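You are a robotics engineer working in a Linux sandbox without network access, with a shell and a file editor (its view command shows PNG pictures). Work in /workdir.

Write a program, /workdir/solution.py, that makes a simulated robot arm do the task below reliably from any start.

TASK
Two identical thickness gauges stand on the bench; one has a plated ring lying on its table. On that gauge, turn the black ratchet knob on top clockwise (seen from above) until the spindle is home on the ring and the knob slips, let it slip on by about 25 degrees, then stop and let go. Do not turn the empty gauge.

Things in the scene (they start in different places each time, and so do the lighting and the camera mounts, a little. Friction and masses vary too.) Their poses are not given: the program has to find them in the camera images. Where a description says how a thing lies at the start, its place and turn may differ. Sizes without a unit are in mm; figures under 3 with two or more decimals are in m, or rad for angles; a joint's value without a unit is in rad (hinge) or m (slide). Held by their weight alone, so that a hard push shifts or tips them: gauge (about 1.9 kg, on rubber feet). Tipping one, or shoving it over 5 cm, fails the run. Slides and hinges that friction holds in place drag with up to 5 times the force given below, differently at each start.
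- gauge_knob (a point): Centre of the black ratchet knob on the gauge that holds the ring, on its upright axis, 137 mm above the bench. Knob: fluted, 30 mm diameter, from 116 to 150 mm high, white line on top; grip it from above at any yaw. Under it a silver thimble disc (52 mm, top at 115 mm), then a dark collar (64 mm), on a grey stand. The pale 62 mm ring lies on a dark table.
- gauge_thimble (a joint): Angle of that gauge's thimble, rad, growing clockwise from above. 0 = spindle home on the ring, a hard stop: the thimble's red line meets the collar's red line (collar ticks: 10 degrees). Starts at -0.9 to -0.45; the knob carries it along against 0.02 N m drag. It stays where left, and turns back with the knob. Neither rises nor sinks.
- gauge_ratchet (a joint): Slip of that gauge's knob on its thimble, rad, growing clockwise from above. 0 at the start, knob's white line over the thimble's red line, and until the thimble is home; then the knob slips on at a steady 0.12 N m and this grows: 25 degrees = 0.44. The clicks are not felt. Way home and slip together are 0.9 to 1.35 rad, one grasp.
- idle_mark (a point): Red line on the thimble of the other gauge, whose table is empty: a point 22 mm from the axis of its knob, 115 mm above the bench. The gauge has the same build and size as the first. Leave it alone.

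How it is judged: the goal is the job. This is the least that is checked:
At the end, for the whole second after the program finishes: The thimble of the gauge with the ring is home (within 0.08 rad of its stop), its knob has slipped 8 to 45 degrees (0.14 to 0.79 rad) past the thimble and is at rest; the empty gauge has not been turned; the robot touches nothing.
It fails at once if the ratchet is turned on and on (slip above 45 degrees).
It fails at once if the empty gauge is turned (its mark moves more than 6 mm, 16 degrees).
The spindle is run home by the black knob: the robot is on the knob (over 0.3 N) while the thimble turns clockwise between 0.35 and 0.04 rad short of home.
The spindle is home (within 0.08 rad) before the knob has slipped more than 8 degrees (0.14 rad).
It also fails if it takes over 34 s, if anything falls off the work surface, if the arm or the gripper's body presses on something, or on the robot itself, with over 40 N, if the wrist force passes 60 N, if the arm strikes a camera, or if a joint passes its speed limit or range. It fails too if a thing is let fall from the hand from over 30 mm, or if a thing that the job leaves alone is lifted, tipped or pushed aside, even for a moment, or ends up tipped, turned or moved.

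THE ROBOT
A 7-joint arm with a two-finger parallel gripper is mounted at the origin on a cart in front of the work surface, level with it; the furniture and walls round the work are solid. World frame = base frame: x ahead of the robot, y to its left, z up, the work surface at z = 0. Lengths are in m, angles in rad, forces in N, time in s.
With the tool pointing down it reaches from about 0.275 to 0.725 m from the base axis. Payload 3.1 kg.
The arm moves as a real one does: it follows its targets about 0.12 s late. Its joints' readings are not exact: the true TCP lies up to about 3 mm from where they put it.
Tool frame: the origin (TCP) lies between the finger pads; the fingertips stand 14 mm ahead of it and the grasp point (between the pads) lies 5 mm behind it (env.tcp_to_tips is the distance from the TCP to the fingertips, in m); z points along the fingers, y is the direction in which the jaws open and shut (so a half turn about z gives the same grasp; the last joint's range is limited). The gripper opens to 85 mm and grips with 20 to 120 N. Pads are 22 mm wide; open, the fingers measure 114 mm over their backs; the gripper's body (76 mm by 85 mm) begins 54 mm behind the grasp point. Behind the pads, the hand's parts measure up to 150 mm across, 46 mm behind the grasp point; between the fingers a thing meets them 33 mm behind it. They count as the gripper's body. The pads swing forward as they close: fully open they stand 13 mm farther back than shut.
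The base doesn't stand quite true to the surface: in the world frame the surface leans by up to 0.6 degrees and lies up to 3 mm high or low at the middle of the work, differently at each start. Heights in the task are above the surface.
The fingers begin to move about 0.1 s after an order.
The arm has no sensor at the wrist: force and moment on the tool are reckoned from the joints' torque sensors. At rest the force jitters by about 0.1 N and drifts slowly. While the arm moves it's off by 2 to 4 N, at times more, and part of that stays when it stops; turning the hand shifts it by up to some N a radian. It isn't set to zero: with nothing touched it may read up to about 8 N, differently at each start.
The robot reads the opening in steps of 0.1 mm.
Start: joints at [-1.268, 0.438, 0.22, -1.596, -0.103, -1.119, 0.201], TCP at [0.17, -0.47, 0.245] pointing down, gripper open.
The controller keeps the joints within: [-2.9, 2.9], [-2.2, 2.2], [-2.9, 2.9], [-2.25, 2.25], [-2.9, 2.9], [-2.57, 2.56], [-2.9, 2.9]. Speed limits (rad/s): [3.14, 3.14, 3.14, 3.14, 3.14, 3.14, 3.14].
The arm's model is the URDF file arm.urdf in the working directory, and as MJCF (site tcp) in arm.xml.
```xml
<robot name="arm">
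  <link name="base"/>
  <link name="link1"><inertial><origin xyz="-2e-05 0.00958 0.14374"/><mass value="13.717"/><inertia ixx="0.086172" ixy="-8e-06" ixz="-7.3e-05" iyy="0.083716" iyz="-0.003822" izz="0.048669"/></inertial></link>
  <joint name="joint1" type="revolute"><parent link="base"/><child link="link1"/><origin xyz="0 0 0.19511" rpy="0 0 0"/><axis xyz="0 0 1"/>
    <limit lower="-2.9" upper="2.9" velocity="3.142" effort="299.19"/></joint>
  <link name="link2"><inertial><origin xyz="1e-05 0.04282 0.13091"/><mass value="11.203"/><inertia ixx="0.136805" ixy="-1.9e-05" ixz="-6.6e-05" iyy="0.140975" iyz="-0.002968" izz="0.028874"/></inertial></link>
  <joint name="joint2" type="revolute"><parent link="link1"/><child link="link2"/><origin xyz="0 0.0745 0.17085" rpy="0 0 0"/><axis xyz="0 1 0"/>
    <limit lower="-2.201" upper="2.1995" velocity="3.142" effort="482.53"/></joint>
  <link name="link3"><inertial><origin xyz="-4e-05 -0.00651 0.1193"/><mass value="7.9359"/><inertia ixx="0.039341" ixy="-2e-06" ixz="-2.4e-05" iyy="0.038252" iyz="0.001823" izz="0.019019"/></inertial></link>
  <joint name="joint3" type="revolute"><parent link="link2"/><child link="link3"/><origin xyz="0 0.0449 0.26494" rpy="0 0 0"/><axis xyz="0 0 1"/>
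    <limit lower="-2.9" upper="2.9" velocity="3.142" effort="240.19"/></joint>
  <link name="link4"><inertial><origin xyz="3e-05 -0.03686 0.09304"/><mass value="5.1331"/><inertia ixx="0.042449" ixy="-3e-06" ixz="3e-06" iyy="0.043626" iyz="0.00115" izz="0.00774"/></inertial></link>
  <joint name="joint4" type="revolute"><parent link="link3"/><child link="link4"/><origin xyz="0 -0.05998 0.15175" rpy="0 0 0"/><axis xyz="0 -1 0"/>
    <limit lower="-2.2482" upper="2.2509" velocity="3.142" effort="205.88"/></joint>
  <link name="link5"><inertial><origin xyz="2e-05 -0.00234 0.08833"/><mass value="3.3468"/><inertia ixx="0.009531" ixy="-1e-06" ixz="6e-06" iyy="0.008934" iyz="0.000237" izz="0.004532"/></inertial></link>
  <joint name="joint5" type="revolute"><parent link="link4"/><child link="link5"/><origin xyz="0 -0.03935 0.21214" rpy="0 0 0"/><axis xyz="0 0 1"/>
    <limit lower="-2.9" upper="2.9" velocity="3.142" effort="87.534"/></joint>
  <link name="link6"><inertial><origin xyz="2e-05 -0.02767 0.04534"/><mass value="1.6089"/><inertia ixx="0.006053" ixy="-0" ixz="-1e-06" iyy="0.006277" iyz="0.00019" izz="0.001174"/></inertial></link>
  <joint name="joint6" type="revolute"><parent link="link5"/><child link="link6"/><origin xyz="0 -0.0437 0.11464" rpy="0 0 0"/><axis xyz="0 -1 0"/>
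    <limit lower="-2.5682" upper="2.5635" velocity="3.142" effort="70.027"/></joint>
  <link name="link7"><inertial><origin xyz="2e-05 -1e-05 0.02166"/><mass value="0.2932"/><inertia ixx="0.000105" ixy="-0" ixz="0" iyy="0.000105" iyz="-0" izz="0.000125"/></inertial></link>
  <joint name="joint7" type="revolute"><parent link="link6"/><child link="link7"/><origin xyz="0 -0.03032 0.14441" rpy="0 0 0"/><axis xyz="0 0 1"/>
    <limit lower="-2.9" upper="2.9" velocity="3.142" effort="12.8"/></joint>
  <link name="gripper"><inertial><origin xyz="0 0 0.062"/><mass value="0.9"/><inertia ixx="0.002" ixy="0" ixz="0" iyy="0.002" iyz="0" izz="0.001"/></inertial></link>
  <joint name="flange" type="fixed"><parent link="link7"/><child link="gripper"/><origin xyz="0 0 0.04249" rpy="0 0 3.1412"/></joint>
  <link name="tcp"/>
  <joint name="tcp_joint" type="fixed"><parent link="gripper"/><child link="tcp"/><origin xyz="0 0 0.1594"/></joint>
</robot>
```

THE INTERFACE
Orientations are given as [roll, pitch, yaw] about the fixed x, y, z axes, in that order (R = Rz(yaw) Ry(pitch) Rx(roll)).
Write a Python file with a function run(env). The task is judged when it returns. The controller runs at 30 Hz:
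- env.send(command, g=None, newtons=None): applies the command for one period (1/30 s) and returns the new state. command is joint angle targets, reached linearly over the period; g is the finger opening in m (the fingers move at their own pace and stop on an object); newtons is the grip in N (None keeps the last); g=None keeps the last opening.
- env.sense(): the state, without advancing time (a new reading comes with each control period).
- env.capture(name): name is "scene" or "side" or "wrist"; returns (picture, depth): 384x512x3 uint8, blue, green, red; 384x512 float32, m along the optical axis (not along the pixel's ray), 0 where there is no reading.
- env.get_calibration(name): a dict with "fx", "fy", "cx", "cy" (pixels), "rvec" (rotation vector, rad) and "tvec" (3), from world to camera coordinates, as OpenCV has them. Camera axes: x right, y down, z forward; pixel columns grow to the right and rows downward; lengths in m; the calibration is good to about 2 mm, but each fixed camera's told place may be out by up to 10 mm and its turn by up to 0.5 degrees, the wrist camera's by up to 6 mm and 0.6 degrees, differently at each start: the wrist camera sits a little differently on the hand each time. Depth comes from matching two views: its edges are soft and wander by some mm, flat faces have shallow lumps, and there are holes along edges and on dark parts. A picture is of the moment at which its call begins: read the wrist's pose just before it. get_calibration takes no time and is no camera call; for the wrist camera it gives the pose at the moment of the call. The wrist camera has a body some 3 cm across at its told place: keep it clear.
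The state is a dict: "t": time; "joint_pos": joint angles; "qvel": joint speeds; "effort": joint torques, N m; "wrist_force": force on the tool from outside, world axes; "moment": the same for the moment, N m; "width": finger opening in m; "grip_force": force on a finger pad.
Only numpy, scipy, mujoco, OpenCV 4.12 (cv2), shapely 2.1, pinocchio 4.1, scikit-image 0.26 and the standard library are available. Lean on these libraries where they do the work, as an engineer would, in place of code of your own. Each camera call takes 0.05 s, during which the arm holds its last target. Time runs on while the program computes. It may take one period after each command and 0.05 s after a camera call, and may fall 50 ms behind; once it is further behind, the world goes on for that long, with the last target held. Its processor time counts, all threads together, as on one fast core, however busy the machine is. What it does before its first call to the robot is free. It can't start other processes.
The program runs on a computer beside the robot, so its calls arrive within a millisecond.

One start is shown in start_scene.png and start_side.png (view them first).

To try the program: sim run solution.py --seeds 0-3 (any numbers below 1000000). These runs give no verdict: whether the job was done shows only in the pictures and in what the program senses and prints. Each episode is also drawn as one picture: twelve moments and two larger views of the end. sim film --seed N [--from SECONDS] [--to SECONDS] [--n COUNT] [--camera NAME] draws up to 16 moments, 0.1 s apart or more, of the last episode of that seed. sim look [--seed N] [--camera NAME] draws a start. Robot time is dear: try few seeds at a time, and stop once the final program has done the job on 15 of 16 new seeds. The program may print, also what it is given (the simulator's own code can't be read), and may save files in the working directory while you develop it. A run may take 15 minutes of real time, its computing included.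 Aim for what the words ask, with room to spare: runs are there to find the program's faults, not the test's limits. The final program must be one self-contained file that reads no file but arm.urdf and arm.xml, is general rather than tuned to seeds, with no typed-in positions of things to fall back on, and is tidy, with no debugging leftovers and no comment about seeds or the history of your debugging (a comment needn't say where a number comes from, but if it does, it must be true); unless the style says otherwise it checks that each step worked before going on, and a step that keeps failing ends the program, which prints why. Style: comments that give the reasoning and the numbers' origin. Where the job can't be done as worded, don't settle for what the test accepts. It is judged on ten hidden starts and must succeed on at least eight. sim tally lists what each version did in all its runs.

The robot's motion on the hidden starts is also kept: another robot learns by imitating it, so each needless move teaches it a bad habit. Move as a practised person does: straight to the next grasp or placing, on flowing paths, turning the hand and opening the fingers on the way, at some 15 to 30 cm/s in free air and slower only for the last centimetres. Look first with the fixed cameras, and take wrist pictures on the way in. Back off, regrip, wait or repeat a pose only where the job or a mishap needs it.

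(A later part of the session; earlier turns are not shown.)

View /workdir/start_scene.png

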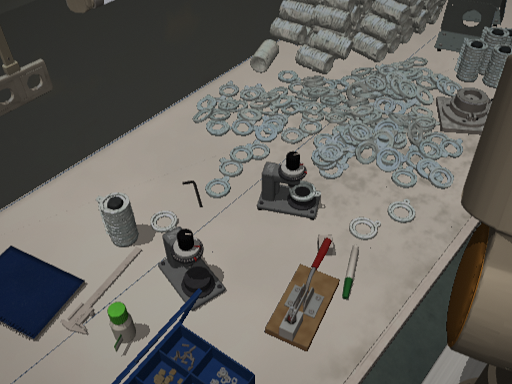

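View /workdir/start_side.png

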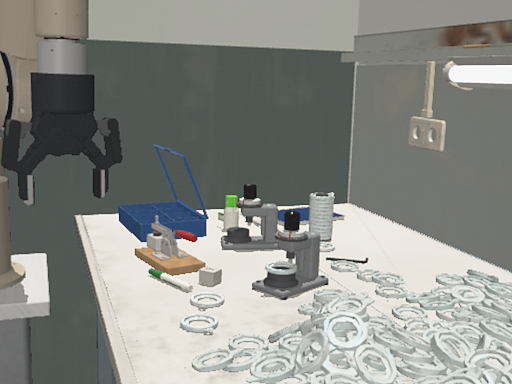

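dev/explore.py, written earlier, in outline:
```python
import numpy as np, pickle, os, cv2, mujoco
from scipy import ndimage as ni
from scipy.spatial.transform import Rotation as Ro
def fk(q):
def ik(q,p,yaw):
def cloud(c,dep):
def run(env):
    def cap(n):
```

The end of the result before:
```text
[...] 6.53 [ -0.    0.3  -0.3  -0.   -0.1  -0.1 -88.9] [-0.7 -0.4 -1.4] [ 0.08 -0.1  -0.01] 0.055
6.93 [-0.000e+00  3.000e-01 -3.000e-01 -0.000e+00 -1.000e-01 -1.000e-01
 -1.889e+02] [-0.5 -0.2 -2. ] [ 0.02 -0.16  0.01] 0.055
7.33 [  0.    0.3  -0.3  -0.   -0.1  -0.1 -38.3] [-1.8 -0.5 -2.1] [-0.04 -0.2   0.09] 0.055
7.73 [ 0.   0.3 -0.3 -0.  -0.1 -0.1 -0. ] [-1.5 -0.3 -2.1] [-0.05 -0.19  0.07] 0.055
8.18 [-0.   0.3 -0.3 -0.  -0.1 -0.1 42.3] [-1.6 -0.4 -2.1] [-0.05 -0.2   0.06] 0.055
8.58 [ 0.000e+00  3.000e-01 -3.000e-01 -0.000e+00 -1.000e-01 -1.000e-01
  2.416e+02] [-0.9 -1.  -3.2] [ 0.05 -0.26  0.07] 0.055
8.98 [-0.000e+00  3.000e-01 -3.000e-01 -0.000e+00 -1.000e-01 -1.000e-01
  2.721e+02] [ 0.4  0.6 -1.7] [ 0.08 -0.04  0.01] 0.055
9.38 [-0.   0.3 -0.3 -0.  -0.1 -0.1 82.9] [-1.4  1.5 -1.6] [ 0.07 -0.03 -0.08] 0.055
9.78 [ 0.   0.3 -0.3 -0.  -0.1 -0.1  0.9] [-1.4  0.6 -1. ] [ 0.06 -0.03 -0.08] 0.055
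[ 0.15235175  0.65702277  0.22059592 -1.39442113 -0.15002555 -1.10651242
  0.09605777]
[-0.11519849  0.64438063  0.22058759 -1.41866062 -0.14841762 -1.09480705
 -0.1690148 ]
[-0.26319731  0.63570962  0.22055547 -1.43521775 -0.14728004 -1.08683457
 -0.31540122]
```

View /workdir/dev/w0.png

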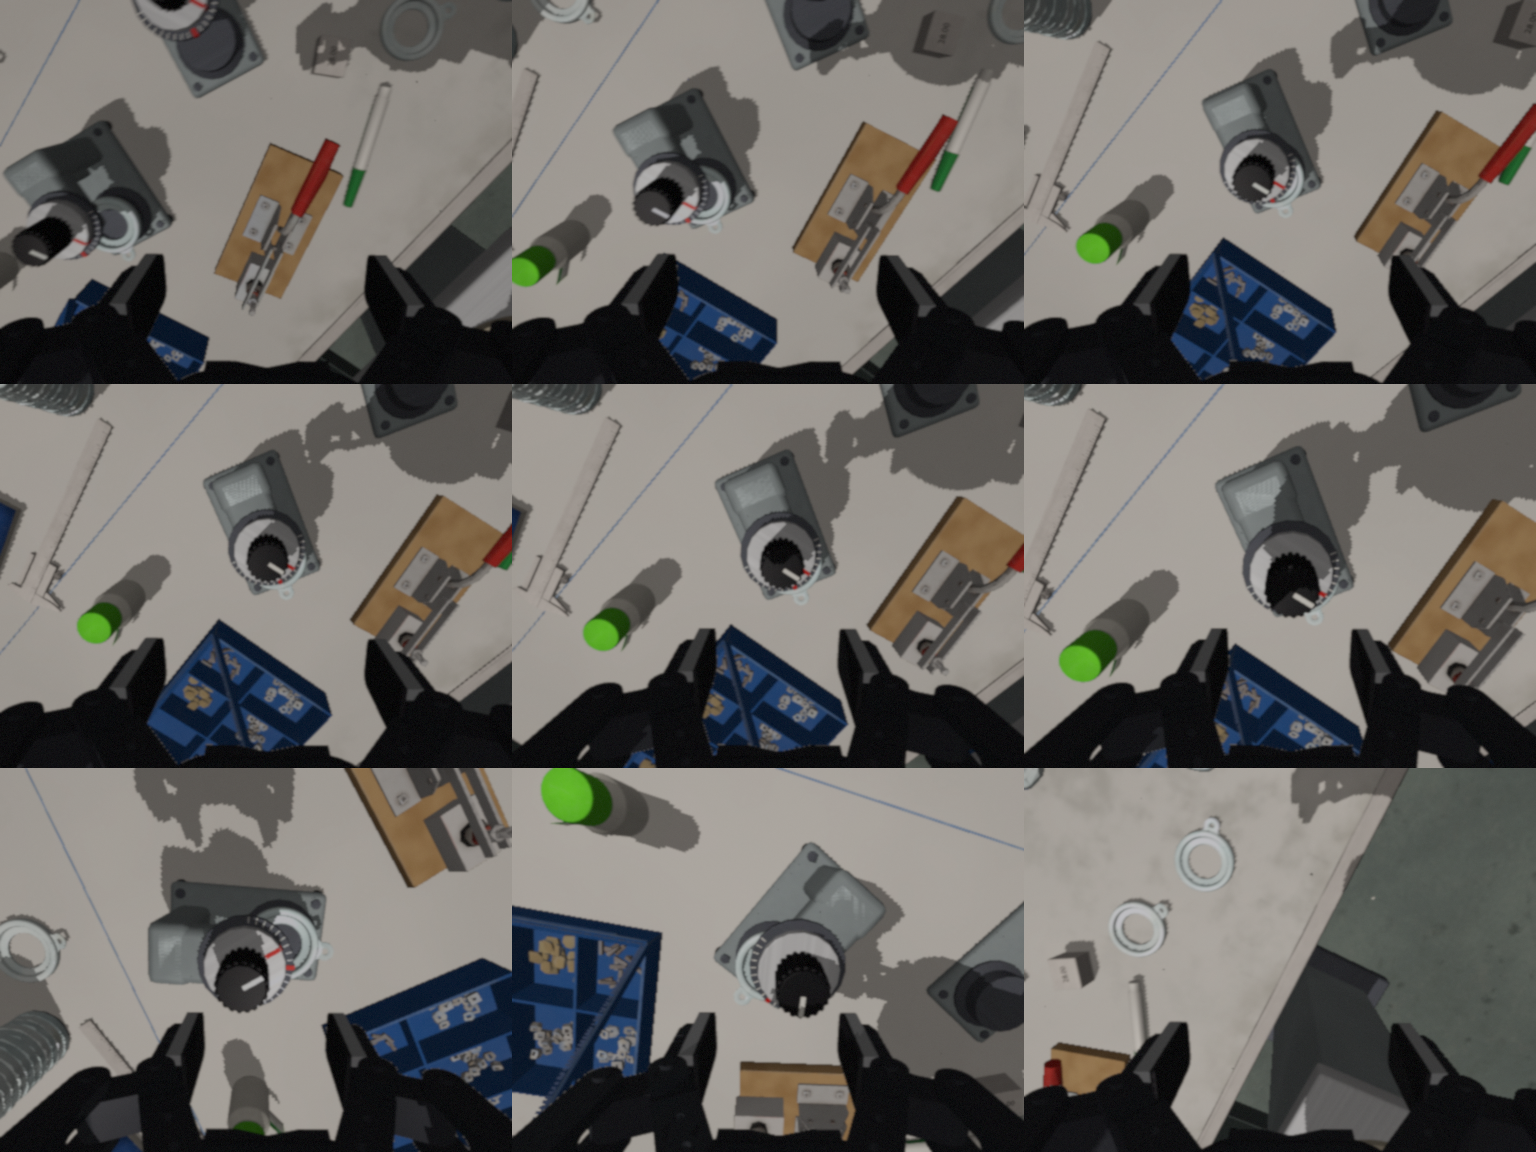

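```bash
cd /workdir; cat > dev/v4.py <<'E'
import pickle,glob,cv2,numpy as np,sys
sys.path.insert(0,'dev')
from explore import fk,cloud
rows=[];rows2=[]
for j,f in enumerate(sorted(glob.glob('dev/ex_*.pkl'))):
    L=pickle.load(open(f,'rb'))
    for n,c,im,dep,s in L['caps'][2:]:
        p,Rt=fk(s['joint_pos']);R=cv2.Rodrigues(c['rvec'])[0]
        print(round(s['t'],2),p.round(4),(1e3*Rt.T@(-R.T@c['tvec']-p)).round(2))
    n,c,im,dep,s=L['caps'][-3];im=im.copy()
    p,Rt=fk(s['joint_pos']);R=cv2.Rodrigues(c['rvec'])[0]
    big=cv2.resize((255*(im/255)**.6).astype('u1')[120:330,140:380],None,fx=3,fy=3,interpolation=cv2.INTER_CUBIC)
    for x in(-.011,.011):
        for y in(-1,1):
            P=R@(p+Rt@[x,y*s['width']/2,.010])+c['tvec'];u=P[0]/P[2]*c['fx']+c['cx'];v=P[1]/P[2]*c['fy']+c['cy']
            cv2.circle(big,(int((u-140+.5)*3),int((v-120+.5)*3)),2,(0,255,0),-1)
    W=cloud(c,dep);o=cv2.applyColorMap(np.clip((W[...,2])/.2*255,0,255).astype('u1'),cv2.COLORMAP_TURBO);o[dep==0]=0
    rows.append(big);rows2.append(cv2.resize(o[120:330,140:380],None,fx=3,fy=3,interpolation=0))
cv2.imwrite('dev/z.png',np.vstack([np.hstack(rows),np.hstack(rows2)]))
E
python3 dev/v4.py
```

View /workdir/dev/z.png

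View /workdir/dev/w1.png

View /workdir/dev/w2.png

```text
0.1 [ 0.1694 -0.4673  0.2434] [  72.33   -0.33 -129.34]
1.48 [ 0.2743 -0.3144  0.2461] [  72.33   -0.34 -129.34]
2.4 [ 0.4585 -0.0421  0.2504] [  72.33   -0.34 -129.34]
2.75 [0.5091 0.0326 0.2511] [  72.33   -0.34 -129.33]
3.13 [0.5455 0.087  0.2511] [  72.34   -0.33 -129.34]
4.65 [0.5632 0.1081 0.25  ] [  72.33   -0.34 -129.34]
5.1 [0.5643 0.1089 0.236 ] [  72.33   -0.34 -129.33]
6.15 [0.5632 0.1075 0.1899] [  72.33   -0.34 -129.34]
7.9 [0.5632 0.1075 0.1899] [  72.33   -0.34 -129.33]
10.05 [0.5632 0.1075 0.1899] [  72.33   -0.34 -129.34]
0.1 [ 0.1694 -0.4673  0.2434] [  72.32   -0.33 -129.34]
1.48 [ 0.275  -0.3547  0.2458] [  72.32   -0.35 -129.34]
2.4 [ 0.4613 -0.1534  0.2502] [  72.33   -0.35 -129.34]
2.75 [ 0.5124 -0.0984  0.2509] [  72.32   -0.35 -129.34]
3.13 [ 0.549  -0.0599  0.2505] [  72.33   -0.34 -129.34]
4.65 [ 0.5661 -0.0438  0.2497] [  72.32   -0.35 -129.34]
5.1 [ 0.5673 -0.0433  0.2359] [  72.32   -0.35 -129.34]
6.15 [ 0.566  -0.044   0.1898] [  72.33   -0.35 -129.35]
7.9 [ 0.566  -0.044   0.1898] [  72.32   -0.35 -129.34]
10.05 [ 0.566  -0.044   0.1898] [  72.33   -0.34 -129.34]
0.1 [ 0.1692 -0.4665  0.2398] [  72.33   -0.33 -129.35]
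1.48 [ 0.2702 -0.3762  0.2431] [  72.33   -0.34 -129.34]
2.4 [ 0.4494 -0.2137  0.2492] [  72.32   -0.34 -129.33]
2.75 [ 0.4982 -0.1704  0.2499] [  72.32   -0.34 -129.34]
3.13 [ 0.534  -0.1396  0.2497] [  72.33   -0.35 -129.34]
4.65 [ 0.5498 -0.1254  0.2501] [  72.32   -0.35 -129.34]
5.1 [ 0.551  -0.1254  0.236 ] [  72.33   -0.34 -129.34]
6.15 [ 0.5496 -0.1259  0.1899] [  72.33   -0.34 -129.34]
7.9 [ 0.5496 -0.1259  0.1898] [  72.33   -0.34 -129.34]
10.05 [ 0.5496 -0.1259  0.1898] [  72.32   -0.34 -129.34]
```

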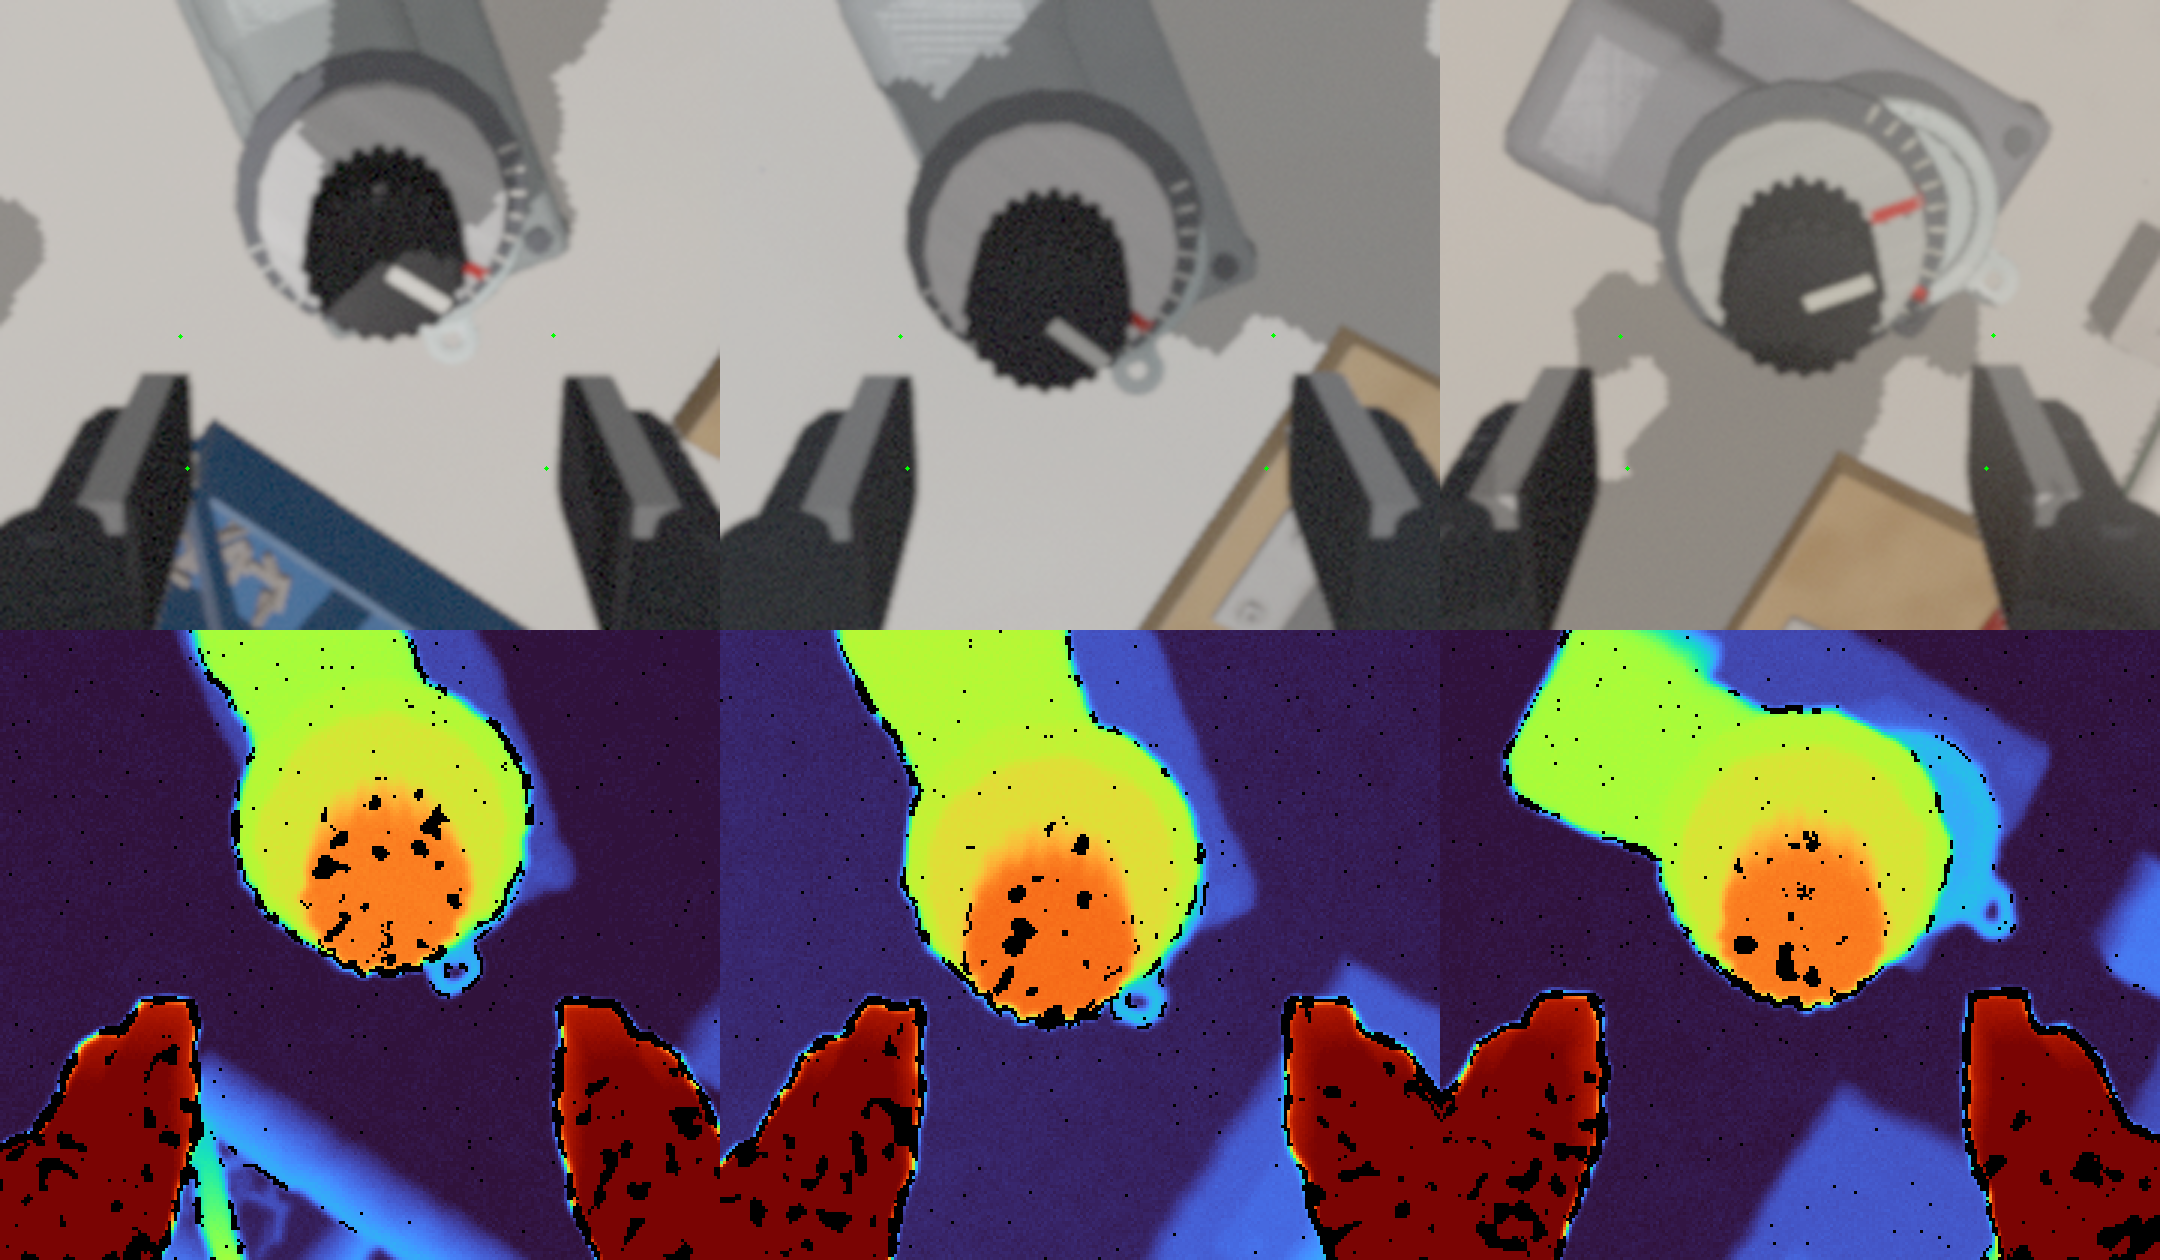

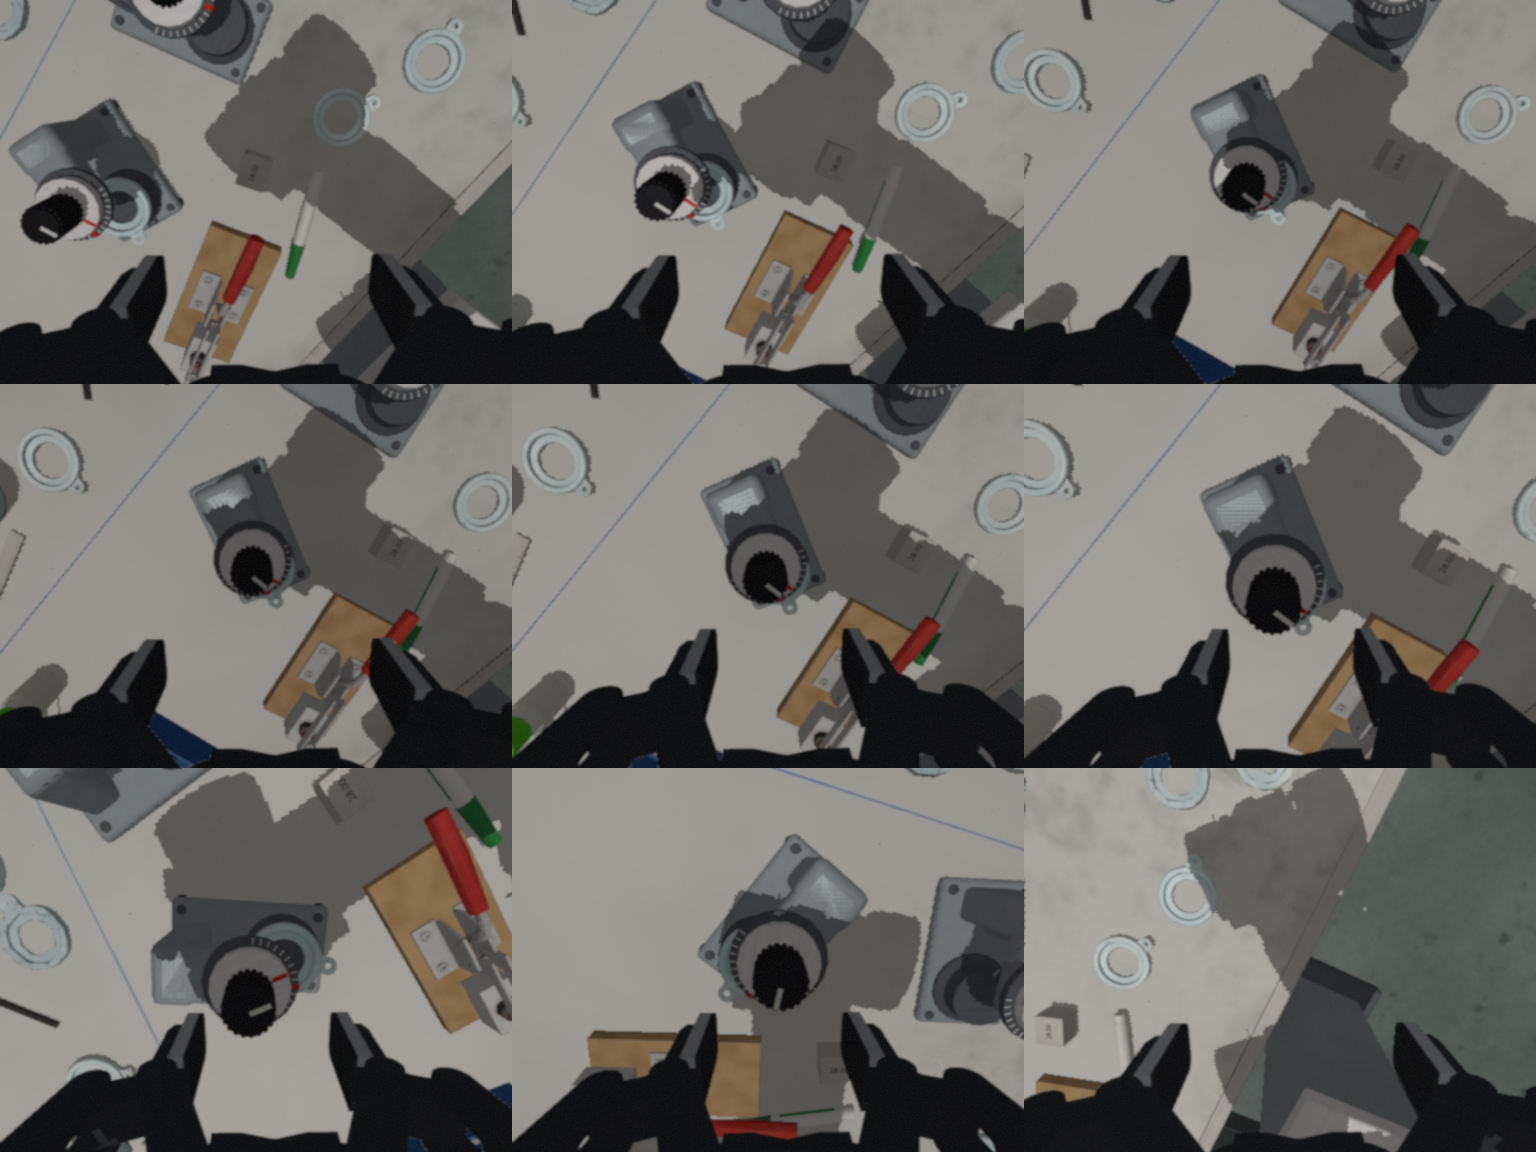

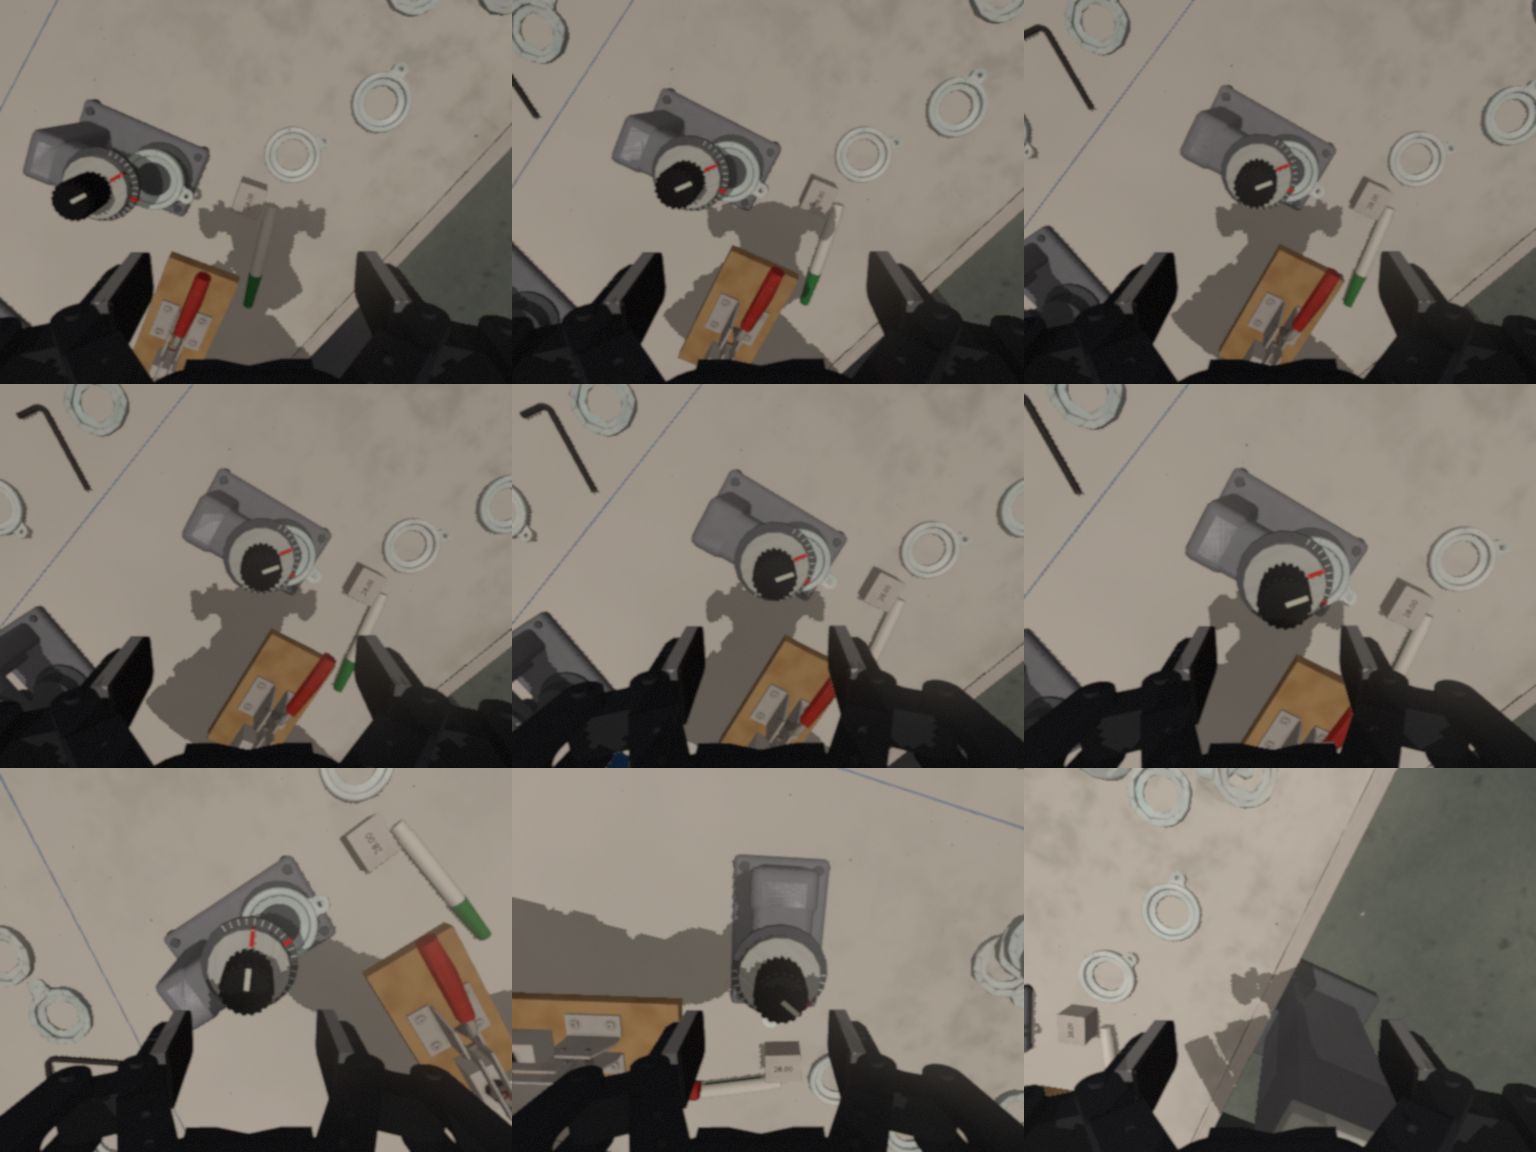

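```bash
cd /workdir; cat > dev/p.py <<'E'
import cv2,numpy as np
from scipy.optimize import least_squares
KNOB_R,KNOB_H,THIMBLE_R=0.015,0.035,0.026
class View:
    def __init__(s,c,im,dep):
        s.f=np.array([c['fx'],c['fy']]);s.c=np.array([c['cx'],c['cy']]);s.R=cv2.Rodrigues(np.asarray(c['rvec']))[0];s.eye=-s.R.T@c['tvec']
        s.im=im.astype('f4');s.grey=s.im.mean(2);s.dep=dep
    def project(s,P):
        Q=(P-s.eye)@s.R.T;return Q[...,:2]/Q[...,2:]*s.f+s.c
    def cloud(s,k=1):
        v,u=np.mgrid[:384:k,:512:k];d=s.dep[::k,::k];ok=d>0
        return (np.c_[(u[ok]-s.c[0])/s.f[0],(v[ok]-s.c[1])/s.f[1],np.ones(ok.sum())]*d[ok,None])@s.R+s.eye
    def edges(s,px,n,reach):
        t=np.arange(-reach,reach+.1,.5)
        g=sample(s.grey,px[:,None]+n[:,None]*t[:,None]);d=g[:,4:]-g[:,:-4];t=t[2:-2]
        k=np.clip(d.argmax(1),1,len(t)-2);i=np.arange(len(px));a,b,c=d[i,k-1],d[i,k],d[i,k+1]
        off=t[k]+.5*np.clip(.5*(a-c)/np.minimum(a-2*b+c,-1e-6),-1,1)
        return px+n*off[:,None],b
def sample(im,px):
    return cv2.remap(im,px.astype('f4'),None,cv2.INTER_LINEAR,borderMode=cv2.BORDER_REPLICATE)
def unit(a):return np.stack([np.cos(a),np.sin(a),0*a],-1)
def hidden(V,top,P,m=.002):
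    a=P[...,:2]-top[:2];b=(V.eye[:2]-P[...,:2])*((top[2]-P[...,2:])/(V.eye[2]-P[...,2:]))
    t=np.clip(-(a*b).sum(-1)/(b*b).sum(-1),0,1)
    return np.linalg.norm(a+b*t[...,None],axis=-1)<KNOB_R+m
def fit(V,prior,which=(0,1)):
    P=V.cloud(2);P=P[np.linalg.norm(P[:,:2]-prior[:2],axis=1)<.05]
    T=P[abs(P[:,2]-.15)<.015];z=np.median(T[:,2]);T=T[abs(T[:,2]-z)<.003]
    top=np.r_[T[:,:2].mean(0),z];t0=top.copy()
    n=unit(np.linspace(0,2*np.pi,90,endpoint=False))
    for reach in (7,4):
        r=np.linalg.norm(P[:,:2]-top[:2],axis=1)
        z1=np.median(P[(r<.011)&(abs(P[:,2]-top[2])<.006),2]);z2=np.median(P[(r>.019)&(r<.024)&(abs(P[:,2]-top[2]+.035)<.006),2])+.035
        top[2]=(z1+z2)/2
        near=n@(V.eye-top)>KNOB_R
        k=n*KNOB_R-np.outer(near,[0,0,KNOB_H]);th=n*THIMBLE_R-[0,0,KNOB_H];vis=~hidden(V,top,top+th,.003)
        M=np.r_[k,th[vis]];N=np.r_[n,-n[vis]];g=np.r_[np.zeros(90),np.ones(vis.sum())]
        px=V.project(top+M);tg=V.project(top+M+1e-4*np.cross([0,0,1],N))-px
        nn=np.c_[-tg[:,1],tg[:,0]];nn/=np.linalg.norm(nn,axis=1)[:,None]
        e,st=V.edges(px,nn,reach);ok=(st>8)&np.isin(g,which)
        f=lambda x:((V.project(top+[x[0],x[1],0]+M+N*np.where(g,x[3],x[2])[:,None])-e)*nn).sum(1)[ok]
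        R=least_squares(lambda x:np.r_[f(x*1e-3),x[2:]*.1],np.zeros(4),loss='cauchy',f_scale=.7,ftol=1e-3)
        top[:2]+=R.x[:2]*1e-3
    return top,t0,z1-z2,R.x[2:],(abs(R.fun)<1).sum(),P
E
cat > dev/v5.py <<'E'
import pickle,glob,cv2,numpy as np,sys,time
sys.path.insert(0,'dev')
from explore import fk
from p import *
np.set_printoptions(suppress=True,linewidth=160)
out=[]
for j,f in enumerate(sorted(glob.glob('dev/ex_*.pkl'))):
    L=pickle.load(open(f,'rb'));prior=fk(L['caps'][-1][4]['joint_pos'])[0];A=[];b=[];row=[]
    for i,(n,c,im,dep,s) in enumerate(L['caps'][4:]):
        t=time.time();V=View(c,im,dep);top,t0,dz,rr,ni,P=fit(V,prior);t=time.time()-t
        print((top*1e3).round(1),((t0-top)*1e3).round(1),((fit(V,prior,(0,))[0]-top)*1e3).round(1),((fit(V,prior,(1,))[0]-top)*1e3).round(1),round(dz*1e3,1),rr.round(2),ni,round(t,3))
        if i>=5:
            Rt=fk(s['joint_pos'])[1];A.append(np.c_[np.eye(2),-Rt[:2,:2]]);b.append(top[:2])
        if i in(0,1,2,6):
            a=np.radians(np.arange(90,290,.5));r=np.arange(.012,.036,.0002)
            row.append(sample(V.im,V.project(top+unit(a)[None]*r[:,None,None]-[0,0,.035])))
    x,res=np.linalg.lstsq(np.vstack(A),np.hstack(b),rcond=None)[:2];print('knob,cam offset',(x*1e3).round(2),res**.5*1e3)
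    r=np.linalg.norm(P[:,:2]-top[:2],axis=1)
    print([round((np.median(P[abs(r-k/1e3)<.0005,2])-top[2]+.15)*1e3,1) for k in range(18,34)])
    out.append(np.hstack(row))
    for n,c,im,dep,s in L['caps'][-3:]:
        V=View(c,im,dep)
        o=[V.edges(np.array([[u,v]],float),np.array([d],float),9) for u,v,d in((196,244,(0,-1)),(335,244,(0,-1)),(201,254,(1,0)),(327,254,(-1,0)),(201,274,(1,0)),(327,274,(-1,0)))]
        print([(e[0].round(1).tolist(),int(k[0])) for e,k in o],s['width'])
cv2.imwrite('dev/z.png',np.vstack(out)*1.3)
for q,s in L['log'][60:82]:print(round(s['t'],3),s['qvel'].round(2))
E
python3 dev/v5.py
```

View /workdir/dev/z.png

```text
[568.3  98.7 150.4] [-1.2 -3.7 -0.7] [-0.2  0.3 -0. ] [-0.  -0.4 -0. ] 0.2 [-2.02  0.38] 129 0.026
[568.6  98.3 150.7] [-0.4 -2.6 -0.4] [-0.   0.2  0. ] [-0.  -0.3 -0. ] 0.1 [-1.7   0.25] 114 0.019
[568.5  97.9 150.9] [ 0.1 -2.  -0.4] [-0.1  0.3 -0. ] [ 0.1 -0.3 -0. ] -0.1 [-1.    0.19] 125 0.019
[568.4  97.1 150.8] [ 0.4 -0.4 -0.3] [-0.  -0.1  0. ] [0.  0.1 0. ] 0.2 [-1.09  0.31] 136 0.017
[568.4  97.2 150.8] [ 0.3 -0.8 -0.3] [-0.1 -0.  -0. ] [ 0.1 -0.   0. ] 0.0 [-0.96  0.32] 125 0.018
[568.6  97.3 150.9] [ 0.1 -0.8 -0.3] [-0.1  0.   0. ] [ 0.2 -0.1 -0. ] 0.1 [-1.16  0.3 ] 130 0.018
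[572.1  99.8 150.8] [-1.2 -0.9 -0.3] [ 0.  0. -0.] [ 0.  0. -0.] 0.1 [-1.3   0.37] 122 0.019
[569.3  93.1 151. ] [ 1.2  0.4 -0.4] [ 0.1 -0.1 -0. ] [-0.  0. -0.] -0.2 [-1.33  0.26] 138 0.02
knob,cam offset [572.38  95.72   3.73  -1.62] [0.01288161]
[np.float64(215.2), np.float64(212.0), np.float64(195.6), np.float64(181.5), np.float64(150.5), np.float64(116.0), np.float64(115.9), np.float64(114.4), np.float64(110.0), np.float64(109.1), np.float64(106.5), np.float64(105.6), np.float64(105.3), np.float64(105.0), np.float64(228.7), np.float64(230.8)]
[([196.0, 244.0], 81), ([335.0, 244.8], 67), ([203.1, 254.0], 91), ([326.9, 254.0], 89), ([203.8, 274.0], 25), ([325.2, 274.0], 81)] 0.055031
[([196.0, 244.0], 80), ([335.0, 244.9], 70), ([203.1, 254.0], 87), ([326.9, 254.0], 77), ([204.1, 274.0], 89), ([325.8, 274.0], 83)] 0.055031
[([196.0, 244.0], 76), ([335.0, 244.8], 59), ([203.1, 254.0], 89), ([326.8, 254.0], 83), ([204.1, 274.0], 90), ([325.8, 274.0], 84)] 0.055031
[572.7 -39.3 156.4] [-0.8 -2.8 -1.3] [-0.7 -1.5 -0.2] [-0.  -0.2  0. ] 0.4 [-2.03  0.22] 131 0.021
[573.1 -40.  155.7] [-1.9 -2.1 -0.6] [-0.3 -2.1 -0.1] [0.  0.1 0. ] 0.2 [-1.63  0.13] 124 0.019
[573.4 -40.6 155.1] [ 0.1 -2.  -0.4] [-0.4  0.2 -0. ] [ 0.4 -0.7 -0. ] 0.4 [-1.11 -0.13] 112 0.017
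[573.3 -40.6 154.9] [ 1.1 -1.3 -0.6] [-0.7  0.7 -0. ] [ 0.8 -0.7 -0. ] 0.2 [-0.77 -0.23] 103 0.017
[573.4 -40.8 154.9] [ 0.8 -1.6 -0.6] [-0.5  0.3  0. ] [ 0.6 -0.5 -0. ] -0.0 [-0.98 -0.16] 113 0.017
[573.5 -41.5 155.1] [ 0.3 -1.7 -0.5] [-0.3  0.1 -0. ] [ 0.5 -0.5 -0. ] 0.2 [-1.29 -0.05] 108 0.018
[575.8 -39.  155.1] [-1.2 -0.8 -0.4] [0.  0.3 0. ] [-0.4 -1.  -0. ] 0.2 [-1.5  -0.09] 114 0.019
[574.6 -44.6 155. ] [ 1.5  0.5 -0.4] [-0.3 -0.3 -0. ] [ 0.6  0.3 -0.1] 0.1 [-1.18 -0.05] 109 0.016
knob,cam offset [576.64 -42.13   2.64  -1.82] [0.07103861]
[np.float64(248.5), np.float64(249.6), np.float64(246.8), np.float64(244.7), np.float64(242.5), np.float64(244.5), np.float64(241.5), np.float64(237.3), np.float64(241.8), np.float64(210.1), np.float64(205.7), np.float64(204.8), np.float64(210.1), np.float64(207.9), np.float64(206.2), np.float64(209.5)]
[([196.0, 244.8], 57), ([335.0, 244.1], 88), ([204.0, 254.0], 83), ([329.8, 254.0], 77), ([205.1, 274.0], 84), ([328.9, 274.0], 57)] 0.055031
[([196.0, 244.9], 60), ([335.0, 244.1], 93), ([204.0, 254.0], 84), ([330.0, 254.0], 94), ([205.1, 274.0], 89), ([328.9, 274.0], 85)] 0.055031
[([196.0, 244.8], 55), ([335.0, 244.0], 46), ([204.1, 254.0], 79), ([329.9, 254.0], 49), ([205.1, 274.0], 41), ([328.8, 274.0], 35)] 0.055031
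[ 552.8 -127.5  152.1] [-0.3 -2.7 -0.7] [ 0.   0.1 -0. ] [-0.  -0.1  0. ] -0.0 [-1.68  0.29] 142 0.021
[ 553.1 -127.9  151.9] [-0.  -2.5 -0.6] [ 0. -0. -0.] [ 0.  0. -0.] 0.1 [-1.4   0.28] 133 0.02
[ 553.3 -128.1  151.6] [ 0.9 -1.4 -0.5] [0.1 0.1 0. ] [-0. -0.  0.] 0.1 [-1.14  0.28] 138 0.02
[ 553.3 -128.2  151.5] [ 0.8 -1.4 -0.3] [ 0.1 -0.  -0. ] [-0.1  0.  -0. ] 0.3 [-1.15  0.3 ] 142 0.02
[ 553.2 -128.2  151.5] [ 1.1 -1.4 -0.3] [ 0.   0.1 -0. ] [ 0.  -0.1  0. ] 0.2 [-1.    0.24] 133 0.019
[ 553.3 -128.5  151.7] [ 1.2 -1.2 -0.4] [ 0.1 -0.  -0. ] [-0.1  0.1  0. ] 0.1 [-1.17  0.36] 131 0.021
[ 556.3 -131.8  151.7] [-0.8 -1.9 -0.5] [-0.1 -0.1 -0. ] [ 0.1  0.1 -0. ] 0.2 [-1.11  0.36] 124 0.018
[ 549.1 -129.7  151.6] [ 1.7 -0.2 -0.3] [ 0.1 -0.1 -0. ] [-0.2 -0.1 -0. ] 0.4 [-1.24  0.45] 116 0.02
knob,cam offset [ 552.13 -132.56    2.05    3.67] [0.05561388]
[np.float64(247.3), np.float64(249.3), np.float64(251.7), np.float64(209.9), np.float64(217.3), np.float64(233.8), np.float64(227.5), np.float64(209.2), np.float64(215.3), np.float64(217.2), np.float64(212.4), np.float64(212.6), np.float64(224.5), np.float64(224.6), np.float64(227.3), np.float64(232.5)]
[([196.0, 240.8], 1), ([335.0, 245.2], 23), ([193.0, 254.0], 24), ([320.9, 254.0], 3), ([193.0, 274.0], 59), ([319.8, 274.0], 1)] 0.055031
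[([196.0, 250.2], 7), ([335.0, 244.2], 8), ([193.0, 254.0], 17), ([320.8, 254.0], 3), ([193.0, 274.0], 61), ([319.0, 274.0], 1)] 0.055031
[([196.0, 249.2], 0), ([335.0, 245.9], 25), ([193.0, 254.0], 25), ([319.0, 254.0], 1), ([193.0, 274.0], 61), ([320.9, 274.0], 3)] 0.055031
2.233 [ 0.55  0.18  0.    0.3  -0.04 -0.13  0.31]
2.267 [ 0.53  0.18  0.    0.31 -0.04 -0.13  0.3 ]
2.3 [ 0.52  0.19  0.    0.32 -0.03 -0.14  0.28]
2.333 [ 0.51  0.2   0.    0.33 -0.03 -0.14  0.27]
2.367 [ 0.49  0.2   0.    0.34 -0.04 -0.15  0.26]
2.4 [ 0.47  0.21  0.    0.35 -0.04 -0.15  0.25]
2.483 [ 0.36  0.17  0.03  0.28 -0.01 -0.09  0.14]
2.517 [ 0.26  0.13 -0.02  0.21 -0.02 -0.11  0.14]
2.55 [ 0.22  0.14 -0.05  0.24 -0.05 -0.16  0.16]
2.583 [ 0.26  0.18 -0.01  0.29 -0.06 -0.15  0.16]
2.617 [ 0.33  0.2   0.02  0.32 -0.03 -0.14  0.17]
2.65 [ 0.36  0.2   0.02  0.35 -0.02 -0.14  0.16]
2.683 [ 0.35  0.2  -0.    0.37 -0.03 -0.15  0.16]
2.717 [ 0.33  0.21 -0.01  0.36 -0.04 -0.16  0.15]
2.75 [ 0.32  0.21  0.    0.36 -0.04 -0.16  0.14]
2.833 [ 0.24  0.16  0.02  0.26 -0.02 -0.1   0.07]
2.867 [ 0.17  0.12 -0.01  0.2  -0.02 -0.11  0.08]
2.9 [ 0.13  0.12 -0.03  0.21 -0.04 -0.14  0.08]
2.933 [ 0.16  0.15 -0.01  0.25 -0.05 -0.14  0.08]
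2.967 [ 0.2   0.17  0.01  0.28 -0.03 -0.14  0.08]
3.0 [ 0.21  0.17  0.01  0.3  -0.02 -0.12  0.08]
3.033 [ 0.2   0.17  0.    0.3  -0.02 -0.12  0.07]
[ WARN:0@1.777] global loadsave.cpp:1063 imwrite_ Unsupported depth image for selected encoder is fallbacked to CV_8U.
```

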